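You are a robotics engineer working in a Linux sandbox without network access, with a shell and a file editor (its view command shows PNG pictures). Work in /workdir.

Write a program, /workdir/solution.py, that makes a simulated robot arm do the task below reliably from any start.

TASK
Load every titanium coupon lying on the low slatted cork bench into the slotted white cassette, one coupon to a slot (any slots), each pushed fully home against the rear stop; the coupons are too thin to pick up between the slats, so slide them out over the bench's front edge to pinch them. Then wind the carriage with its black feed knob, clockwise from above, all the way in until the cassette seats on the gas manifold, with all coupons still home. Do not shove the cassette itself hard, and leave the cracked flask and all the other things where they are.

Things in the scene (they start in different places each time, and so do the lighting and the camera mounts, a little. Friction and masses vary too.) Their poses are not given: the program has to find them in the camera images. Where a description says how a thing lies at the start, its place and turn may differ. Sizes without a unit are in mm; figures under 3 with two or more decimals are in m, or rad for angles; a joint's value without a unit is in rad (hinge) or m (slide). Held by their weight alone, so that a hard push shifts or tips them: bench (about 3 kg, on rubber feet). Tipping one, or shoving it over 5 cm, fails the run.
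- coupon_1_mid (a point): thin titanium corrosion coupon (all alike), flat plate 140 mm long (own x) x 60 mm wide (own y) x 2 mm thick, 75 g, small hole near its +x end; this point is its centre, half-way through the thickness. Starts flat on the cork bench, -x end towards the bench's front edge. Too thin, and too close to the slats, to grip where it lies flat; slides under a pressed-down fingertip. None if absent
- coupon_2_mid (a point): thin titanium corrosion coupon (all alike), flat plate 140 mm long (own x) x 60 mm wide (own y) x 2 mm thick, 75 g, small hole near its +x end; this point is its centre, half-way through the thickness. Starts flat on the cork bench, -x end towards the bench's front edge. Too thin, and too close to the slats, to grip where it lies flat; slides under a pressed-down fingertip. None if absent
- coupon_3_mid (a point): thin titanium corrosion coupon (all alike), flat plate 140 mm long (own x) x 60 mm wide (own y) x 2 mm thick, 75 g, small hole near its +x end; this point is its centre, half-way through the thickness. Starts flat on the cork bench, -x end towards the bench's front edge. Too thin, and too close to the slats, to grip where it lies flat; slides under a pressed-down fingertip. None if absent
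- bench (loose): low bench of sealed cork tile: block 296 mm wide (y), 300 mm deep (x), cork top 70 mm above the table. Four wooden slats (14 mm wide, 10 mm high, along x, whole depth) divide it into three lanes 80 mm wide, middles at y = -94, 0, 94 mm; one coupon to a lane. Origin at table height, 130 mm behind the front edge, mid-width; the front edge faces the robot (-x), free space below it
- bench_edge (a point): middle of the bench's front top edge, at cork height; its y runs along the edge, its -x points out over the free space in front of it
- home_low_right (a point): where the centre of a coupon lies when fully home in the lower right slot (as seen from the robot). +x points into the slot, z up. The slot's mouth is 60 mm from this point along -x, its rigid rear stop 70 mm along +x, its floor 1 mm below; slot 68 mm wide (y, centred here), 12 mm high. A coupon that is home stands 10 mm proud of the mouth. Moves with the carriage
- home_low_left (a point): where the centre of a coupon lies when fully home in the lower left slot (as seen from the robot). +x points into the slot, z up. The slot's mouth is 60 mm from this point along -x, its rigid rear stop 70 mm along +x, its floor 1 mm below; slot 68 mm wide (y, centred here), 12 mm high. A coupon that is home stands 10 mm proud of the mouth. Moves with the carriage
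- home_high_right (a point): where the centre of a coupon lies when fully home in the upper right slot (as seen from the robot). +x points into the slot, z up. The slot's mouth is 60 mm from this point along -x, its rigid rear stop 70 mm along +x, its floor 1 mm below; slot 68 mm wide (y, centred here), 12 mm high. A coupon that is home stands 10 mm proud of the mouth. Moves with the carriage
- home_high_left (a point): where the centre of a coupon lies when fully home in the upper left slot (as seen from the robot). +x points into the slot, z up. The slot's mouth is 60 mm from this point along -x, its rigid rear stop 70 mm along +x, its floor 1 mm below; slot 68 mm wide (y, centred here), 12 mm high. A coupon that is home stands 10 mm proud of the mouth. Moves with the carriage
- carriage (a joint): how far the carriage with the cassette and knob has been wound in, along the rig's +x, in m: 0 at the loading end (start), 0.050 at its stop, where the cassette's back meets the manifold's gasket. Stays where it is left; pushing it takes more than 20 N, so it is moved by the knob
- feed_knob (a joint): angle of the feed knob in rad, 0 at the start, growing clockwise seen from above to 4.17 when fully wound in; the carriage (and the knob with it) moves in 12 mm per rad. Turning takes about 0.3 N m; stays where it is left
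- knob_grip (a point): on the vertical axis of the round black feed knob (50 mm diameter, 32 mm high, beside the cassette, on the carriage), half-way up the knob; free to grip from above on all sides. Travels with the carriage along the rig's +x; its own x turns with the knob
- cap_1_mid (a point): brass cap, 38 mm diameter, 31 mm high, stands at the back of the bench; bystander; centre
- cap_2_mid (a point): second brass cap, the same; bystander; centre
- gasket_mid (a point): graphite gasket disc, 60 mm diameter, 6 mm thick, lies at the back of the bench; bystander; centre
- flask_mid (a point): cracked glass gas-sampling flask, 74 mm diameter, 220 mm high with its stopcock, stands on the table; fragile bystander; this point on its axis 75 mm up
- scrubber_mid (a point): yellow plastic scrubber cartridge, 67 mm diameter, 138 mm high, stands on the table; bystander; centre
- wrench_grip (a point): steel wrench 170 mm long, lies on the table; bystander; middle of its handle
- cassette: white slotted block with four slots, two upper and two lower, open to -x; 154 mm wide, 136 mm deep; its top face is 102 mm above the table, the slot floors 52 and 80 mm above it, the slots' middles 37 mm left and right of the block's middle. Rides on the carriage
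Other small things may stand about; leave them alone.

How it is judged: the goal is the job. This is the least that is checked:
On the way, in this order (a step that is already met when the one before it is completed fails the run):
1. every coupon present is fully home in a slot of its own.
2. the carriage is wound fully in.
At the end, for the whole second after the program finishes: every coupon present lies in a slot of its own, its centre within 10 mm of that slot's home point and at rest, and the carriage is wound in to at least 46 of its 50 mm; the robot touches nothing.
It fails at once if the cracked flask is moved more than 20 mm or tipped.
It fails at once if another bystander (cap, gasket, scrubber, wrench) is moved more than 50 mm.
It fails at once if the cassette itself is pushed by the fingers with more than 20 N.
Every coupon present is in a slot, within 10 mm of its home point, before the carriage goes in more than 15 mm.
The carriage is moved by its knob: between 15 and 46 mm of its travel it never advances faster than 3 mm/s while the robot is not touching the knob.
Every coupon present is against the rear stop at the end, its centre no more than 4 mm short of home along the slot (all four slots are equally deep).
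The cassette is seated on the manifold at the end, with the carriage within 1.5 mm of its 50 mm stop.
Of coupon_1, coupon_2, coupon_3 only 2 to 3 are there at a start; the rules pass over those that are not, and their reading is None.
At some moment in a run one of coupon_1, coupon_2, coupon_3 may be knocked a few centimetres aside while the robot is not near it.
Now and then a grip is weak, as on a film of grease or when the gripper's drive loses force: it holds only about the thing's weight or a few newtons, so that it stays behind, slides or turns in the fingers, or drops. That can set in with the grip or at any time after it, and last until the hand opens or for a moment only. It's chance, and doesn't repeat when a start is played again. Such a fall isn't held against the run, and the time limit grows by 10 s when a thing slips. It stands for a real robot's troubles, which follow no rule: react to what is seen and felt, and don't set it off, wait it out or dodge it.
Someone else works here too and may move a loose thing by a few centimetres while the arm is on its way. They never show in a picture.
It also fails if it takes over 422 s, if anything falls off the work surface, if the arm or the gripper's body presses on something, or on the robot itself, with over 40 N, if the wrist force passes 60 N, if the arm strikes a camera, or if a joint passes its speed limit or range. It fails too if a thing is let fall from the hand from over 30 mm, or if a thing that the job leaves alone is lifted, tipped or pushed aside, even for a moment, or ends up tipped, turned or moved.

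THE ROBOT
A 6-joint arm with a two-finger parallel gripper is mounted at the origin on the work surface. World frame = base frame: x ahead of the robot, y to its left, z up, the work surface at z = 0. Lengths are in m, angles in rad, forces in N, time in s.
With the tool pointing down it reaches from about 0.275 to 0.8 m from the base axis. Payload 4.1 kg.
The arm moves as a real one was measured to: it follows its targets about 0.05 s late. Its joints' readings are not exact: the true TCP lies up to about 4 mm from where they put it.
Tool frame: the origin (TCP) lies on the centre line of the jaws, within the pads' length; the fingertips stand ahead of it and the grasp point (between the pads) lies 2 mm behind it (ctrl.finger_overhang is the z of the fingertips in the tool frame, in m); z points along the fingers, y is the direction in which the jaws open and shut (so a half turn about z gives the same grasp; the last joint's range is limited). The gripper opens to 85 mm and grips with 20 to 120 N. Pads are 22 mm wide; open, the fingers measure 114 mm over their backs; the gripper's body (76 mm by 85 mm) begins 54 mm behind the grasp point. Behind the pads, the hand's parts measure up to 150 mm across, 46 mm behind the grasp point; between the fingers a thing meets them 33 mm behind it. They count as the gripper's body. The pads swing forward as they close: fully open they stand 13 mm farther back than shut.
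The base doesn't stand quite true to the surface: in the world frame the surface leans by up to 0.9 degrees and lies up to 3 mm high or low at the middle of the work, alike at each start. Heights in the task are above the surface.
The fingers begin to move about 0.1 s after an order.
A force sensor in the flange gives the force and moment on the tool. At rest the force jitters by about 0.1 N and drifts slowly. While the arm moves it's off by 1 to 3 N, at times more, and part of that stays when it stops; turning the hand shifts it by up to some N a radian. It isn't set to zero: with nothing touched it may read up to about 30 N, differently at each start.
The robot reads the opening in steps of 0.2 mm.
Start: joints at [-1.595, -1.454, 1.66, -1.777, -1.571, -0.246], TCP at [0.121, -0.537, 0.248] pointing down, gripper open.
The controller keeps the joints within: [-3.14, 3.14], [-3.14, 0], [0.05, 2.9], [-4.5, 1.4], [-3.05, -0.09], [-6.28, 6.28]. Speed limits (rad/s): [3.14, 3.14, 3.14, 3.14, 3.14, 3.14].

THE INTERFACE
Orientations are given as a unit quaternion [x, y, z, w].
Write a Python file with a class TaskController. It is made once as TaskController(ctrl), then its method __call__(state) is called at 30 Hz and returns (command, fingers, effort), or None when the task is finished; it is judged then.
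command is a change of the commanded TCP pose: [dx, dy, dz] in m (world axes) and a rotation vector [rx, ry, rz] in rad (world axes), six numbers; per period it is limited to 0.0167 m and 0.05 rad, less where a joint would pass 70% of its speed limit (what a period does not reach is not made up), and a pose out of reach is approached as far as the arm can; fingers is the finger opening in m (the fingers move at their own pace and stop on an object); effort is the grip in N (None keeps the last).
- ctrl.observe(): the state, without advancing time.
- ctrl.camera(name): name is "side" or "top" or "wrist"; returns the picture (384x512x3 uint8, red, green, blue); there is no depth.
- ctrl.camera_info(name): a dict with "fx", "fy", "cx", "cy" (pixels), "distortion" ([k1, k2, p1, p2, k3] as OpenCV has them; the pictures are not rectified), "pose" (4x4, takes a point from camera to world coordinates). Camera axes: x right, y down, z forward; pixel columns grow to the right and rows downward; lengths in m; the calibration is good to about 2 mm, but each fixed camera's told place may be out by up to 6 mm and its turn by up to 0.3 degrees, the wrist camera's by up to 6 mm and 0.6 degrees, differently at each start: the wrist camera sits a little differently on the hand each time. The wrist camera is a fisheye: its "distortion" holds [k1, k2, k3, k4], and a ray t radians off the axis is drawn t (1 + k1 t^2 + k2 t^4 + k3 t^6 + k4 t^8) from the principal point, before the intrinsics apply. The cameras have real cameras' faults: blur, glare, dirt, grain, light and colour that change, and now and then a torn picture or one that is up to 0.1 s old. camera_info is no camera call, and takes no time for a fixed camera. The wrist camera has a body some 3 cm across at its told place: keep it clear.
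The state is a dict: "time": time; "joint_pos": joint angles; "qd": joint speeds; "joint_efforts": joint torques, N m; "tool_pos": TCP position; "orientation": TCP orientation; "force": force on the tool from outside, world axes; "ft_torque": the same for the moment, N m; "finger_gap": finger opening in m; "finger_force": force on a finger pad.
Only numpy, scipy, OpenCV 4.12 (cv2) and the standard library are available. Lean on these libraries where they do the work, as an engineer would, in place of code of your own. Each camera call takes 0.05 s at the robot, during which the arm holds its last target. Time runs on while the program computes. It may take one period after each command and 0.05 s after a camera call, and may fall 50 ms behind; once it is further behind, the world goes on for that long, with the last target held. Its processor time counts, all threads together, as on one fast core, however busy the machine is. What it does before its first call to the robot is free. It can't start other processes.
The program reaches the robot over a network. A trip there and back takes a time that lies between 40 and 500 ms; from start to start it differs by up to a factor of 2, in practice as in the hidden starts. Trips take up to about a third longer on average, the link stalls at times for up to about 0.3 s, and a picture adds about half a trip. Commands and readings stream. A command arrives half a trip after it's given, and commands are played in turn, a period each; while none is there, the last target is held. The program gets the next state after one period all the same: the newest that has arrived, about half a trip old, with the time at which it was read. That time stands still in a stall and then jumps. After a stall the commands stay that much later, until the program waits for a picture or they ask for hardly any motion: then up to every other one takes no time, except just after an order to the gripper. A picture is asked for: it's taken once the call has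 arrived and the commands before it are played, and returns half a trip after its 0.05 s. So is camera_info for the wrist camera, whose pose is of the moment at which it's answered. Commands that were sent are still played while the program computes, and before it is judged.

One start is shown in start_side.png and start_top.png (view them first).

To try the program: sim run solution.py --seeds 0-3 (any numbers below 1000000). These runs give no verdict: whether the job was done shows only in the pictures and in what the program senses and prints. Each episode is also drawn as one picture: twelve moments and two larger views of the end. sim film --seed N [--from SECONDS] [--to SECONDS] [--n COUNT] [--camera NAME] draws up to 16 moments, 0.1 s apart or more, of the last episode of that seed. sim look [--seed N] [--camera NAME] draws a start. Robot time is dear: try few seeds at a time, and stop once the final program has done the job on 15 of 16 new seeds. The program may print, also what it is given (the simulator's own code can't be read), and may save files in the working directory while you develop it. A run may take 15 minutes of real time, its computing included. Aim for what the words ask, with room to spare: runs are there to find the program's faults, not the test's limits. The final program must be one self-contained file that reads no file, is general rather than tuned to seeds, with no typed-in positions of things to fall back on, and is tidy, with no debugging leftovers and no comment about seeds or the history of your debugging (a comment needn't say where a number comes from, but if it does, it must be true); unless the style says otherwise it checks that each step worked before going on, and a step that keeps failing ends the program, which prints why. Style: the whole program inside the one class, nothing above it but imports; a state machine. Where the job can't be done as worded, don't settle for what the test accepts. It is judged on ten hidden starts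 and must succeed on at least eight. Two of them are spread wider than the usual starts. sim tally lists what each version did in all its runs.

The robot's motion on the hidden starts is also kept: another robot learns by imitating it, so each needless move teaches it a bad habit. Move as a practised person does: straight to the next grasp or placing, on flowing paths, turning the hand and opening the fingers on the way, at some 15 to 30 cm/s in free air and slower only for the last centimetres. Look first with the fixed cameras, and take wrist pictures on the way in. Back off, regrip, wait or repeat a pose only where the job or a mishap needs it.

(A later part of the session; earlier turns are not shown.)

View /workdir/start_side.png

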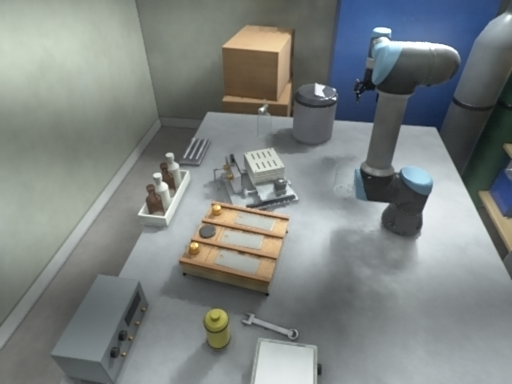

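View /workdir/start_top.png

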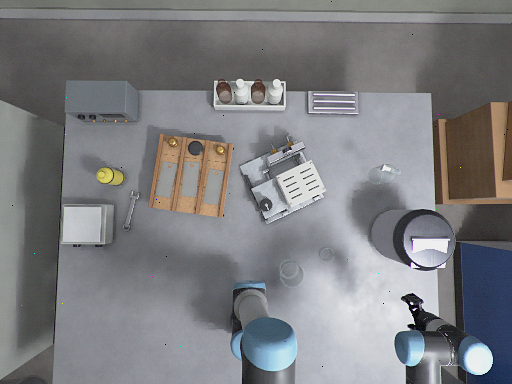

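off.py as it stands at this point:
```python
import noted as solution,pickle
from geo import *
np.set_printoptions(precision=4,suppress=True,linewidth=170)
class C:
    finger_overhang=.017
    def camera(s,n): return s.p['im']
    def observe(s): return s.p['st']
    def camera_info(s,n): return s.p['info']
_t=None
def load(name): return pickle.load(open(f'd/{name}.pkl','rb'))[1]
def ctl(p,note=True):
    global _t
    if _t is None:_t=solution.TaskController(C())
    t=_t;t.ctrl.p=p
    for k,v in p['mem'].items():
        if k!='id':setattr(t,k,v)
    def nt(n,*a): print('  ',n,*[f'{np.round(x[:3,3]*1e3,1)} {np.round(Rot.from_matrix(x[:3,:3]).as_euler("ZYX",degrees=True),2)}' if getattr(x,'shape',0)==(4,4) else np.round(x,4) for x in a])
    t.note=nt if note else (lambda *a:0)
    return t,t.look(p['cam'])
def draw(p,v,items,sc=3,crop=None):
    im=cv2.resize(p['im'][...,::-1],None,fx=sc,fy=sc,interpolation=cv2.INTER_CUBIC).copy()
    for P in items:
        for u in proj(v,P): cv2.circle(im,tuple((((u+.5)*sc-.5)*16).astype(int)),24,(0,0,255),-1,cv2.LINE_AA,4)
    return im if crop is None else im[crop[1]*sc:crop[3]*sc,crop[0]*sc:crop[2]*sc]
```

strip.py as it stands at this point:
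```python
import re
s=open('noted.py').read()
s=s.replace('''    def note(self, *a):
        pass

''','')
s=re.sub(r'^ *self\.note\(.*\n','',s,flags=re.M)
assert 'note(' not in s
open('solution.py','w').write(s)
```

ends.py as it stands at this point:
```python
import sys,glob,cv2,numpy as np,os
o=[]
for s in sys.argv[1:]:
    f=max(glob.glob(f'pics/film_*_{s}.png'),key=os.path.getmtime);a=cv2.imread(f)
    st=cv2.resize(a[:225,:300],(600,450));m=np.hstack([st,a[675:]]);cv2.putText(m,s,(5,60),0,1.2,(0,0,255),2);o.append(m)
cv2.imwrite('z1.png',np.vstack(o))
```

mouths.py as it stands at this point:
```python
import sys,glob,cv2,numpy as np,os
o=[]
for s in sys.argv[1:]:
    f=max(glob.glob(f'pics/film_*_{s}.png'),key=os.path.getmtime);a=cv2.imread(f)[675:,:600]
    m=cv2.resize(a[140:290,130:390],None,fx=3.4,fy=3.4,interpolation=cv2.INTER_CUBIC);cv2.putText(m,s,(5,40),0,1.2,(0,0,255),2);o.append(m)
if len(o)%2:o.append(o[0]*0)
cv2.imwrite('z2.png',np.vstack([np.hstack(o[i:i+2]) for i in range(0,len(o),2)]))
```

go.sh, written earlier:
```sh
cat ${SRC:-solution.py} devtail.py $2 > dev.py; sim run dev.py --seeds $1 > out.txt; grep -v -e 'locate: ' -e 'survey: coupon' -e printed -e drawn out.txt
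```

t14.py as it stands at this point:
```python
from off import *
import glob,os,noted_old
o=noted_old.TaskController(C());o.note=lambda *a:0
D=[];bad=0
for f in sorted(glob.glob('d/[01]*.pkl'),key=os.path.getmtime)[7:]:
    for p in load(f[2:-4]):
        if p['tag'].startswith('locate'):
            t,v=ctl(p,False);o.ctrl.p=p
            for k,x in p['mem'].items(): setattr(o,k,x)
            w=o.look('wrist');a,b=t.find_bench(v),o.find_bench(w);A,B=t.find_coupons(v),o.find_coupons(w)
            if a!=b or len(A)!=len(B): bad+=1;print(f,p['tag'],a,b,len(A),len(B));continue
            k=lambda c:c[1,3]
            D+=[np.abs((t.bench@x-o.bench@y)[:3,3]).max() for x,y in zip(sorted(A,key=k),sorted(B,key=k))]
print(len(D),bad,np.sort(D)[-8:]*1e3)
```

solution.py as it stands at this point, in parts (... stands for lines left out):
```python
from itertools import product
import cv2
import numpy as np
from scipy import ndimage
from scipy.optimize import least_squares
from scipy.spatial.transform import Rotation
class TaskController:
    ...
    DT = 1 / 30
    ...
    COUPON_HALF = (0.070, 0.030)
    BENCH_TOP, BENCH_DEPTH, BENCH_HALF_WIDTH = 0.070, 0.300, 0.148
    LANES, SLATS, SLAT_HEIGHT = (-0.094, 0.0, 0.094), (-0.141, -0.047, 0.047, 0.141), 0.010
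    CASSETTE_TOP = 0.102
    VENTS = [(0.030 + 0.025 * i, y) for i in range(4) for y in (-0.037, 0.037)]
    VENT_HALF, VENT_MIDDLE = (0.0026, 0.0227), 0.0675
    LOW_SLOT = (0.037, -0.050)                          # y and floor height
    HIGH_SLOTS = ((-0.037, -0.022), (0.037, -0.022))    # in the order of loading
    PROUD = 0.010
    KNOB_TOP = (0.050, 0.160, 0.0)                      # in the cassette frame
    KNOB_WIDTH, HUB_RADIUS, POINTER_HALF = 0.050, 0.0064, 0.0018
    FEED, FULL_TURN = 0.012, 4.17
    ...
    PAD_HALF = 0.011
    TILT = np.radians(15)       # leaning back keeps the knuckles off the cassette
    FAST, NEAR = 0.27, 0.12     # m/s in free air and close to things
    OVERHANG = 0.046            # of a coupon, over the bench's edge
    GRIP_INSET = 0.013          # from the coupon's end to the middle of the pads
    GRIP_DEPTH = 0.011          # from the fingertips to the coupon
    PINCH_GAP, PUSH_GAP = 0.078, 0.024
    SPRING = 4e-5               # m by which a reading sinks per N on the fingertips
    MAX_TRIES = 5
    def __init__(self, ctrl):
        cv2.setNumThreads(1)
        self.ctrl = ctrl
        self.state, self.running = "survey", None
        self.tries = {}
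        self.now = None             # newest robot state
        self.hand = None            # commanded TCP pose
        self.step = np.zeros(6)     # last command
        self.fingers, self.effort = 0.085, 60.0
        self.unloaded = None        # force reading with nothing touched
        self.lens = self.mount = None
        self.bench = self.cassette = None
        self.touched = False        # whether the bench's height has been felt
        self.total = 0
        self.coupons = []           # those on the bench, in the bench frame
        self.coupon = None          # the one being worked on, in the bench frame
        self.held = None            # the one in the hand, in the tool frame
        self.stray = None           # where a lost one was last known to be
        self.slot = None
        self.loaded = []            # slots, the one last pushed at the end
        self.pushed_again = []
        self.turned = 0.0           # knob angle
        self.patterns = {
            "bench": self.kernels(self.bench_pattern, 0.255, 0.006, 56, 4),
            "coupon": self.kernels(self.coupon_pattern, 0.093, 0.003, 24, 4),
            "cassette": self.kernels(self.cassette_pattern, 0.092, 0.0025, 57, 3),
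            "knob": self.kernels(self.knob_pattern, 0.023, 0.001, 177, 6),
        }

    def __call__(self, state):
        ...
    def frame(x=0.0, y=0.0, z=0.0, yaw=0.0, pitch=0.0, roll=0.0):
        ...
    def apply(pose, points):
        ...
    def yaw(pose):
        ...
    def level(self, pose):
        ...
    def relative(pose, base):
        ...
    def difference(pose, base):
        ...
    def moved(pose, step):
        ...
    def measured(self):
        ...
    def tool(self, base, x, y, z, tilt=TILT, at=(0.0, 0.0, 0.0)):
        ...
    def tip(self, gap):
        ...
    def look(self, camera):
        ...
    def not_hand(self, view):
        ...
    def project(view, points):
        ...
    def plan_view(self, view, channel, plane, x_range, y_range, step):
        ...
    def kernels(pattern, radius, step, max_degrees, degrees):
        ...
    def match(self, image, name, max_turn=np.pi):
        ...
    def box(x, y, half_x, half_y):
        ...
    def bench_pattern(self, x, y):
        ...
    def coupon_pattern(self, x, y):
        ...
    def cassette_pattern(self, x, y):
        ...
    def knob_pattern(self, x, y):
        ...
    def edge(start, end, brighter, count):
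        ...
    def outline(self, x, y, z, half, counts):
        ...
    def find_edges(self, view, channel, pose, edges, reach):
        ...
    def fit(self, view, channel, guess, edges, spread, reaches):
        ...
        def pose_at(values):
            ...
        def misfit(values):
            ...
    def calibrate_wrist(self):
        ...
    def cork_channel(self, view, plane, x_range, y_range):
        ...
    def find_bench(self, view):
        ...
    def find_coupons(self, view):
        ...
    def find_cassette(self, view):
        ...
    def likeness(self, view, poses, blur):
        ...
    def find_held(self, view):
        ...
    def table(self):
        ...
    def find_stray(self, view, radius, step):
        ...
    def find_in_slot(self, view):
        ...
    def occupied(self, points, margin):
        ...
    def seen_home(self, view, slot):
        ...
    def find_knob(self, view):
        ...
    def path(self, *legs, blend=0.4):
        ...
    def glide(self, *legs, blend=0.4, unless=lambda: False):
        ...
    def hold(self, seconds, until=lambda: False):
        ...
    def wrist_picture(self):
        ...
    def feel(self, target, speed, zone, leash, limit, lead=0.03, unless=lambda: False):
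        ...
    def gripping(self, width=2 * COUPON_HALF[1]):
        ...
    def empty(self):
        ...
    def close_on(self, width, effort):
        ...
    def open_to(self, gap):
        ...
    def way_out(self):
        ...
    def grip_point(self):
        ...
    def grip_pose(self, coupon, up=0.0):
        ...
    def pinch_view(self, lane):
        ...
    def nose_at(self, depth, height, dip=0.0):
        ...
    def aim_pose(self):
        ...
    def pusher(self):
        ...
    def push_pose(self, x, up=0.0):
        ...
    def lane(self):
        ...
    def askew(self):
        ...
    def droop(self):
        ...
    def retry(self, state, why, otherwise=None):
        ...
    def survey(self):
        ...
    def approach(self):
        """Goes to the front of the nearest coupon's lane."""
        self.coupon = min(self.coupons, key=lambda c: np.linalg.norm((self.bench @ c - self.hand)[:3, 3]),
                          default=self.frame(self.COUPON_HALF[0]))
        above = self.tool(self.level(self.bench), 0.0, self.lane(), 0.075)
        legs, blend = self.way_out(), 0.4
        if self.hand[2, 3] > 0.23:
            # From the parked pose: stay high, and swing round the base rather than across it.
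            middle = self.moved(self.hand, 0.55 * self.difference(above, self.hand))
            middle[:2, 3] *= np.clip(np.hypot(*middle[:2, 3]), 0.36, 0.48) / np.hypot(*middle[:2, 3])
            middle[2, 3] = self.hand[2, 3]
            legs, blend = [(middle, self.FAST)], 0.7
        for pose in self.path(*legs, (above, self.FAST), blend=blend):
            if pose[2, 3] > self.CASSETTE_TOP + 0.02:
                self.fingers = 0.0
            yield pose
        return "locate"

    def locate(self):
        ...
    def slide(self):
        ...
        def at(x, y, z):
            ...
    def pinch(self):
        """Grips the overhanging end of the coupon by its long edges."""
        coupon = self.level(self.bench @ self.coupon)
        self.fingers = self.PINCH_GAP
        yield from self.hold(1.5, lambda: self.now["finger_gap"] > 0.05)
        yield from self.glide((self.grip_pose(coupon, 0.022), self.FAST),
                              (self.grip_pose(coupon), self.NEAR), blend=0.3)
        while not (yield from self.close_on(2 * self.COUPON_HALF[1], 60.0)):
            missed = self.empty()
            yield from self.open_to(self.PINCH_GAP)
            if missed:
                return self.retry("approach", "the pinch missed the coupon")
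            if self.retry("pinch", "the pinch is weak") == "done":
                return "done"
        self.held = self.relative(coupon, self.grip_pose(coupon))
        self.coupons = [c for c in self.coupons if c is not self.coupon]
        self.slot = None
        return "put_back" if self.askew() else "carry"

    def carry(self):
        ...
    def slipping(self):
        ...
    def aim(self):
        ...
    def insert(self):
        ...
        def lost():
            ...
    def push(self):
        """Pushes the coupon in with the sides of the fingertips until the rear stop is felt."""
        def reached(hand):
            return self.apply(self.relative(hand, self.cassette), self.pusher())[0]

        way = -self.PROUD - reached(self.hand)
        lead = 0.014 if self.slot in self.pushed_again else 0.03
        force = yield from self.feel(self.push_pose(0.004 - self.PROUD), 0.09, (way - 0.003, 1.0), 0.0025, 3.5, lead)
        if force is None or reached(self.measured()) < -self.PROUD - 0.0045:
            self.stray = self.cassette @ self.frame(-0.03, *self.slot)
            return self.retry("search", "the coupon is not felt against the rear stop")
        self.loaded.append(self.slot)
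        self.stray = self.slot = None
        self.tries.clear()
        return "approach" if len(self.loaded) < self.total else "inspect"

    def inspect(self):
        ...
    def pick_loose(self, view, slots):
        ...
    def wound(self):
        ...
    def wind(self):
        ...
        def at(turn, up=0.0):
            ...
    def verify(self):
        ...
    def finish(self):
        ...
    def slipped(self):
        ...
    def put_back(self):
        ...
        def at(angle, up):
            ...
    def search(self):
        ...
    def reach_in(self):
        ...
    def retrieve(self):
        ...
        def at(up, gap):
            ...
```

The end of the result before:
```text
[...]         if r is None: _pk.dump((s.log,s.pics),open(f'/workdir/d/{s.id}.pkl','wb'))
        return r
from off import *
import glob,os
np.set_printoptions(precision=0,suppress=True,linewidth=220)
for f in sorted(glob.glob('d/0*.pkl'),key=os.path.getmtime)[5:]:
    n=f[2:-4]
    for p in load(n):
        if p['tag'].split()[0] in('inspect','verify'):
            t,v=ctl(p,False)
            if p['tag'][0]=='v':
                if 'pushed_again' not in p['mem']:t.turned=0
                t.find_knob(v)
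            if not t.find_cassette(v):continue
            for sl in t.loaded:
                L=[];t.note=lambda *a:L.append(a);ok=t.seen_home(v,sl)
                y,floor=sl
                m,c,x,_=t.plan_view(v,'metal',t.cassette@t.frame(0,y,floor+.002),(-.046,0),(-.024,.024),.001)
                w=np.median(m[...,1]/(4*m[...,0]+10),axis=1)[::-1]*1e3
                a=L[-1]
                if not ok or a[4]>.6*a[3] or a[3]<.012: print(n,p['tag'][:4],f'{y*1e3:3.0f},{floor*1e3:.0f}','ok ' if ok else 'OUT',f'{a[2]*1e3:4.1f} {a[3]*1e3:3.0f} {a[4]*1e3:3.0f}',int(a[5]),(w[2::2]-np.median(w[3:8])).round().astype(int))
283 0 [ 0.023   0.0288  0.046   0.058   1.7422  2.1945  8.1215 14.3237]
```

```bash
cd /workdir && python3 - <<'E'
s=open('noted.py').read()
s=s.replace('''        self.felt.clear()
        above = self.tool(self.level(self.bench), 0.0''','''        above = self.tool(self.level(self.bench), 0.0''')
s=s.replace('''        self.coupons = [c for c in self.coupons if c is not self.coupon]
        self.slot = None
''','''        self.coupons = [c for c in self.coupons if c is not self.coupon]
        self.slot, self.felt = None, []
''')
s=s.replace("        self.felt.clear()\n","        self.felt = []\n")
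open('noted.py','w').write(s)
E
cat > t18.py <<'E'
from off import *
import glob,os,noted_old
o=noted_old.TaskController(C());o.note=lambda *a:0
Q=[]
for f in sorted(glob.glob('d/[01]*.pkl'),key=os.path.getmtime)[7:]:
    for p in load(f[2:-4]):
        k=p['tag'].split()[0]
        if k=='locate':
            t,v=ctl(p,False);o.ctrl.p=p
            for k,x in p['mem'].items(): setattr(o,k,x)
            w=o.look('wrist');a,b=t.find_bench(v),o.find_bench(w);L=[];M=[];t.note=lambda *a:L.append(a);o.note=lambda *a:M.append(a);t.find_coupons(v),o.find_coupons(w);o.note=lambda *a:0
            for l,m in zip(L,M):
                if np.abs(l[1]-m[1]).max()>.001 or (l[3]<.8 and l[1][0,3]<.08): print(f,p['tag'],(l[1][:2,3]*1e3).round(1),round(l[3],2),'was',(m[1][:2,3]*1e3).round(1),round(m[3],2))
        if k in('inspect','verify'):
            t,v=ctl(p,False)
            if k=='verify':
                if 'pushed_again' not in p['mem']:t.turned=0
                t.find_knob(v)
            if not t.find_cassette(v):continue
            o.cassette=t.cassette
            for sl in t.loaded:
                n=t.seen_home(v,sl,not t.wound());m=o.seen_home(v,sl)
                if not(n and m): print('   ',f,p['tag'],sl,'new',n,'old',m,'last' if sl==t.loaded[-1] else '')
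E
python3 t18.py
```

```text
    d/083658_8235.pkl inspect 55.5 (0.037, -0.05) new False old False 
    d/083658_8235.pkl inspect 55.5 (0.037, -0.022) new False old False 
    d/083658_8235.pkl verify 63.4 (0.037, -0.05) new False old False 
    d/083658_8235.pkl verify 63.4 (0.037, -0.022) new False old False 
    d/083658_8984.pkl inspect 63.5 (0.037, -0.022) new False old False 
    d/083947_14803.pkl inspect 53.2 (0.037, -0.05) new False old False 
    d/083947_14803.pkl inspect 53.2 (-0.037, -0.022) new False old False 
    d/083947_14803.pkl inspect 53.2 (0.037, -0.022) new False old False last
    d/083947_14803.pkl verify 61.1 (0.037, -0.05) new False old False 
    d/083947_14803.pkl verify 61.1 (-0.037, -0.022) new False old False 
    d/083947_14803.pkl verify 61.1 (0.037, -0.022) new False old False last
    d/084113_50312.pkl inspect 59.7 (0.037, -0.05) new False old False 
    d/084113_50312.pkl inspect 59.7 (-0.037, -0.022) new False old False 
    d/084113_50312.pkl inspect 59.7 (0.037, -0.022) new False old False last
    d/084113_50312.pkl verify 68.0 (0.037, -0.05) new False old False 
    d/084113_50312.pkl verify 68.0 (-0.037, -0.022) new False old False 
    d/084113_50312.pkl verify 68.0 (0.037, -0.022) new False old False last
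d/084614_32368.pkl locate 11.3 [24.7 -2.6] 0.97 was [24.7 -2.5] 0.98
    d/084614_8235.pkl inspect 59.7 (-0.037, -0.022) new False old False 
    d/084928_22798.pkl inspect 125.1 (0.037, -0.05) new False old False 
    d/084928_22798.pkl inspect 125.1 (0.037, -0.022) new False old False last
    d/095447_37241.pkl inspect 45.4 (-0.037, -0.022) new False old False 
    d/095810_23847.pkl verify 45.2 (-0.037, -0.022) new True old False 
    d/095810_37241.pkl inspect 45.4 (-0.037, -0.022) new False old False 
d/101314_25782.pkl locate 9.6 [ 27.4 -96.7] 1.0 was [ 27.4 -94.9] 1.0
d/101314_25782.pkl locate 27.1 [28.  92.7] 1.0 was [28.2 90.5] 1.0
    d/101314_25782.pkl inspect 38.2 (-0.037, -0.022) new False old False 
    d/101314_25782.pkl inspect 38.2 (0.037, -0.022) new False old False last
    d/101314_25782.pkl verify 46.4 (-0.037, -0.022) new True old False 
    d/101314_25782.pkl verify 46.4 (0.037, -0.022) new True old False last
    d/101314_25782.pkl inspect 55.8 (-0.037, -0.022) new True old False 
    d/101314_25782.pkl inspect 55.8 (0.037, -0.022) new True old False last
d/101908_62739.pkl locate 27.9 [24.6 91.8] 1.0 was [42.6 92. ] 0.71
d/101908_62739.pkl locate 31.5 [ 5.5 93.6] 1.0 was [15.7 93.7] 0.66
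    d/101908_62739.pkl verify 53.6 (-0.037, -0.022) new True old False 
    d/101908_62739.pkl verify 53.6 (0.037, -0.022) new True old False last
```

```bash
cd /workdir && python3 strip.py && awk 'length>120' solution.py; grep -n -e pushed_again -e 'note' solution.py; md5sum solution.py; sim run solution.py --seeds 138-141 | grep -v -e drawn -e printed; sim tally | tail -1; python3 ends.py 138 139 140 141; python3 mouths.py 138 139 140 141
```

View /workdir/z1.png

View /workdir/z2.png

```text
881:        """Whether the grip has gone weak or empty; notes where the coupon then was."""
c491c025fc4b9871872b360c9c7aa56b  solution.py
seed 138: ran (79.33 s, 3.08 s of it while the program computed)
  peaks (forces smoothed over 0.04 s; joint_speed as a share of its limit): {'wrist_N': 20.11, 'joint_speed': 0.42}; upsets: ['coupon_3 knocked at 51.5 s']
    12.1 s: the coupon slips in the fingers.
    38.2 s: the coupon may have stayed behind in the slot.
    71.2 s: a coupon does not look home.
    Done: 3 coupons home, carriage in by 50.1 mm.
seed 139: ran (68.15 s, 2.39 s of it while the program computed)
  peaks (forces smoothed over 0.04 s; joint_speed as a share of its limit): {'wrist_N': 18.83, 'joint_speed': 0.41}; upsets: ['coupon_3 knocked at 34.0 s']
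    28.9 s: the coupon slips in the fingers.
    Done: 3 coupons home, carriage in by 49.8 mm.
seed 140: ran (61.84 s, 2.16 s of it while the program computed)
  peaks (forces smoothed over 0.04 s; joint_speed as a share of its limit): {'wrist_N': 19.18, 'joint_speed': 0.41}; upsets: ['coupon_2 knocked at 27.2 s']
    32.9 s: the coupon slips in the fingers.
    38.9 s: the coupon slips in the fingers.
    Done: 2 coupons home, carriage in by 49.8 mm.
seed 141: ran (67.76 s, 2.05 s of it while the program computed)
  peaks (forces smoothed over 0.04 s; joint_speed as a share of its limit): {'wrist_N': 19.49, 'joint_speed': 0.41}
    Done: 3 coupons home, carriage in by 49.9 mm.
4 run
version 34, solution.py as it stands: 4 runs, on seeds 138-141; peak wrist force 20 N, highest fall 2 mm, largest shift of a thing to be left alone 0 mm
```

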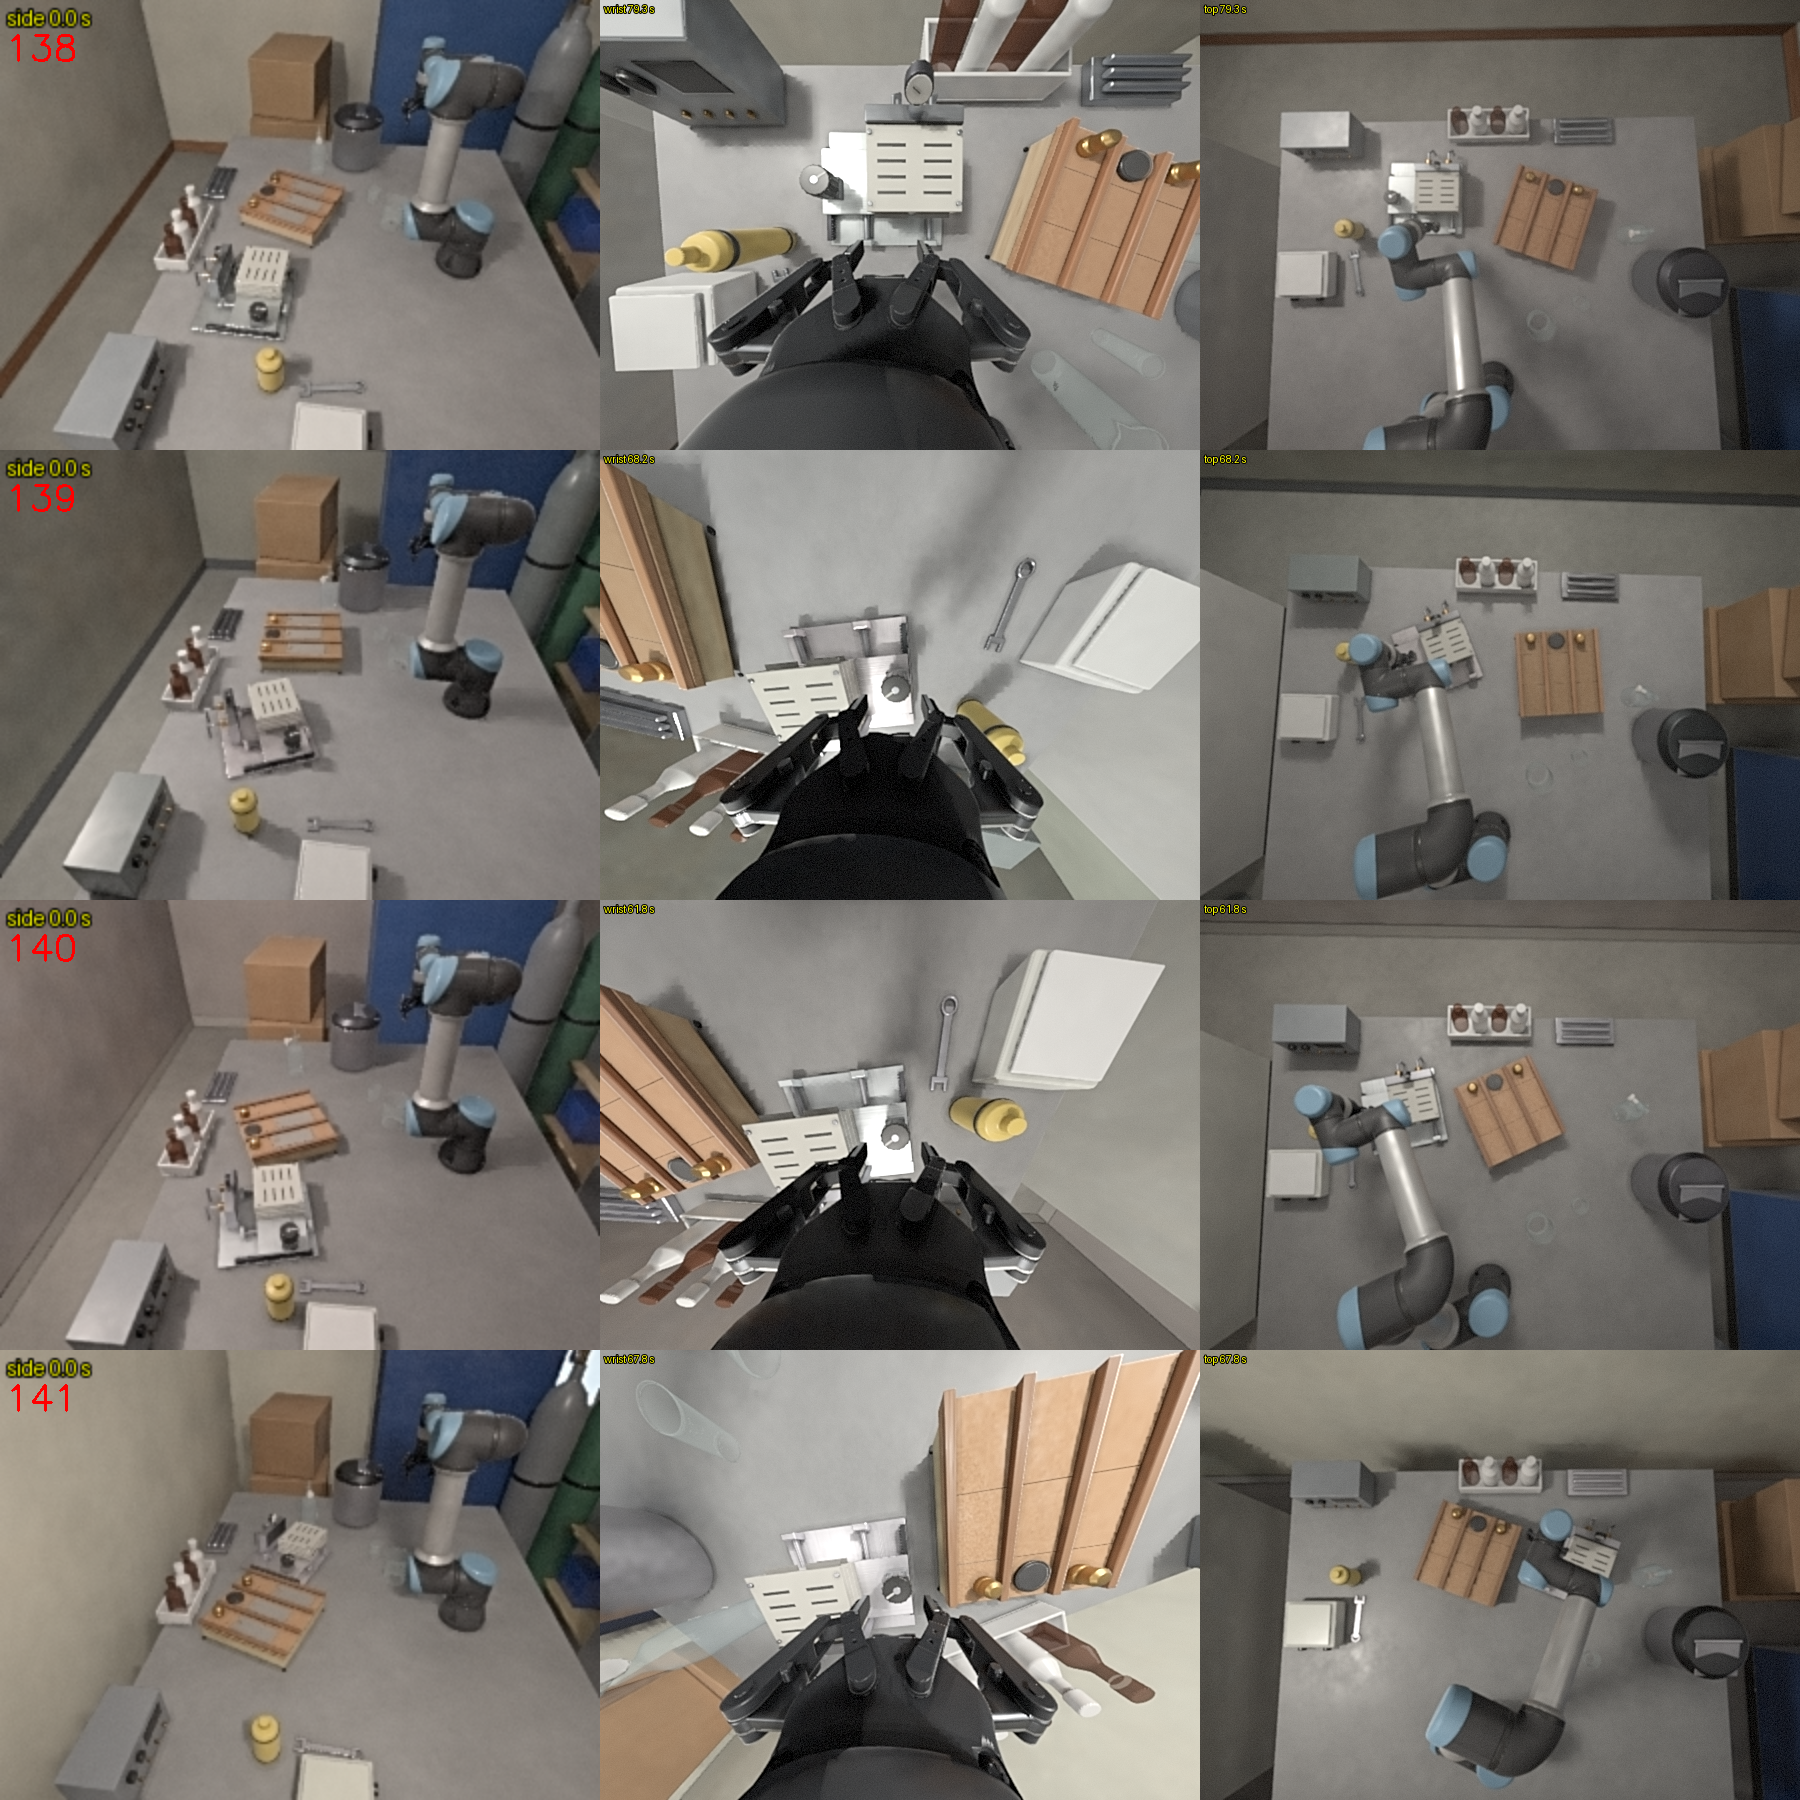

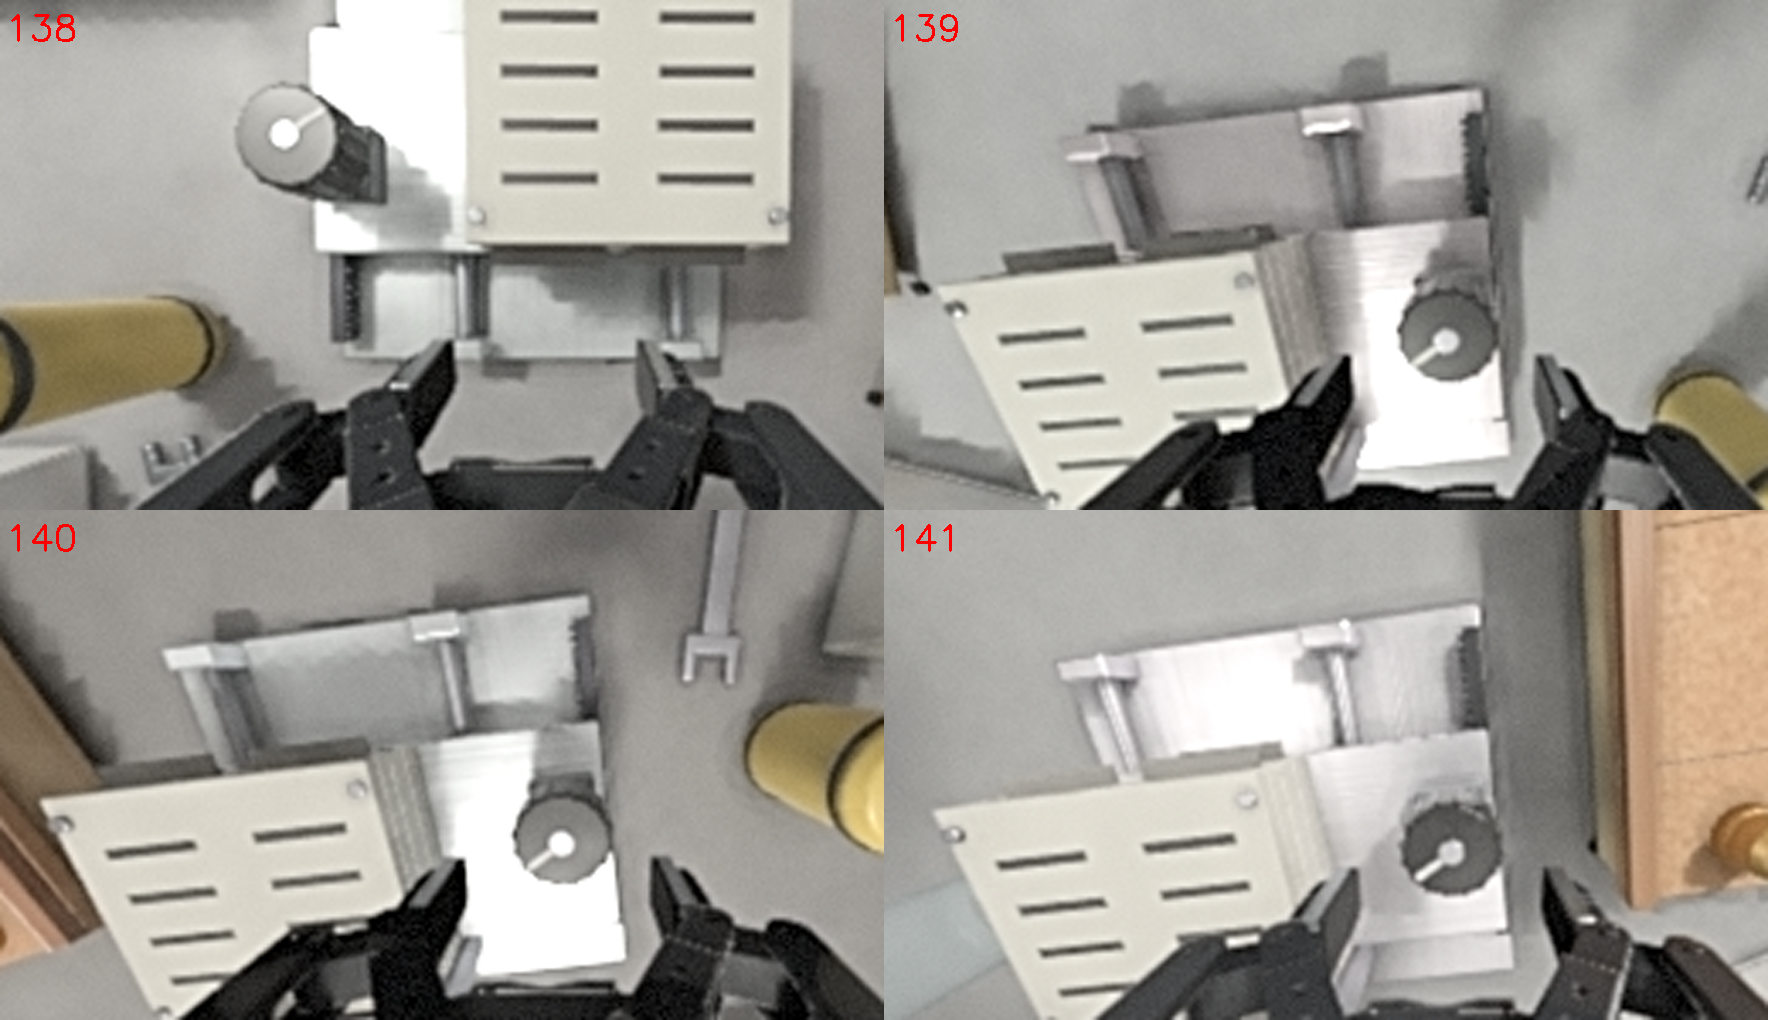

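```bash
cd /workdir && SRC=noted.py sh go.sh 138 | sed -n '1,3p;/ [4-9][0-9]\.[0-9] /p' | tail -40; ls -t d | head -1
```

```text
seed 138: ran (73.32 s, 1.94 s of it while the program computed)
  peaks (forces smoothed over 0.04 s; joint_speed as a share of its limit): {'wrist_N': 18.2, 'joint_speed': 0.41}
    id 102838_22177
      41.1 slide: touch -0.0005 3.7508
      47.4 aim: cassette [564.6 184.9 100.8] [-0.84 -0.15  0.69] 0.2406 1.0000
      47.4 aim: held [ 0.2 -0.2  0.8] [-0.2   1.05  0.  ] 0.6145 0.9242 0.5635
      47.4 aim: held [ 0.3 -0.2  0.9] [-0.19  1.12 -0.01] 0.6148 0.9091 0.5545
      50.5 insert: inserted 0.0940 None [ 0.2938 -0.0195  0.4162]
      53.2 push: stop -0.0100 4.5069
      54.4 inspect: cassette [564.7 184.2 100.4] [-0.71 -0.07  0.89] 0.2703 1.0000
      54.4 inspect: home (0.037, -0.05) 0.0090 0.0228 0.0126 False
      54.4 inspect: home (-0.037, -0.022) 0.0095 0.0442 0.0000 False
      60.9 wind: wound 4.2506 [-0.0532 -1.844   0.    ] [-1.6883 -1.2981  4.6323] 0.7929
      62.3 verify: knob [50.1 -1.4  0. ] [120.59   0.     0.  ] 0.6390 0.9722 4.1785
      62.3 verify: cassette [614.4 182.4 101.4] [-0.92  0.14 -0.01] 0.1654 1.0000
      62.3 verify: home (0.037, -0.05) 0.0100 0.0447 0.0177 True
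      62.3 verify: home (-0.037, -0.022) 0.0200 0.0070 0.0142 True
    65.4 s: a coupon does not look home.
      70.5 push: stop -0.0101 4.2331
      71.8 inspect: cassette [614.7 183.  100.4] [-0.74 -0.09  0.85] 0.2693 1.0000
      71.8 inspect: home (0.037, -0.05) 0.0645 0.0058 0.0119 False
      71.8 inspect: home (0.037, -0.022) 0.0585 0.0037 0.0095 False
    Done: 3 coupons home, carriage in by 50.1 mm.
102838_22177.pkl
```

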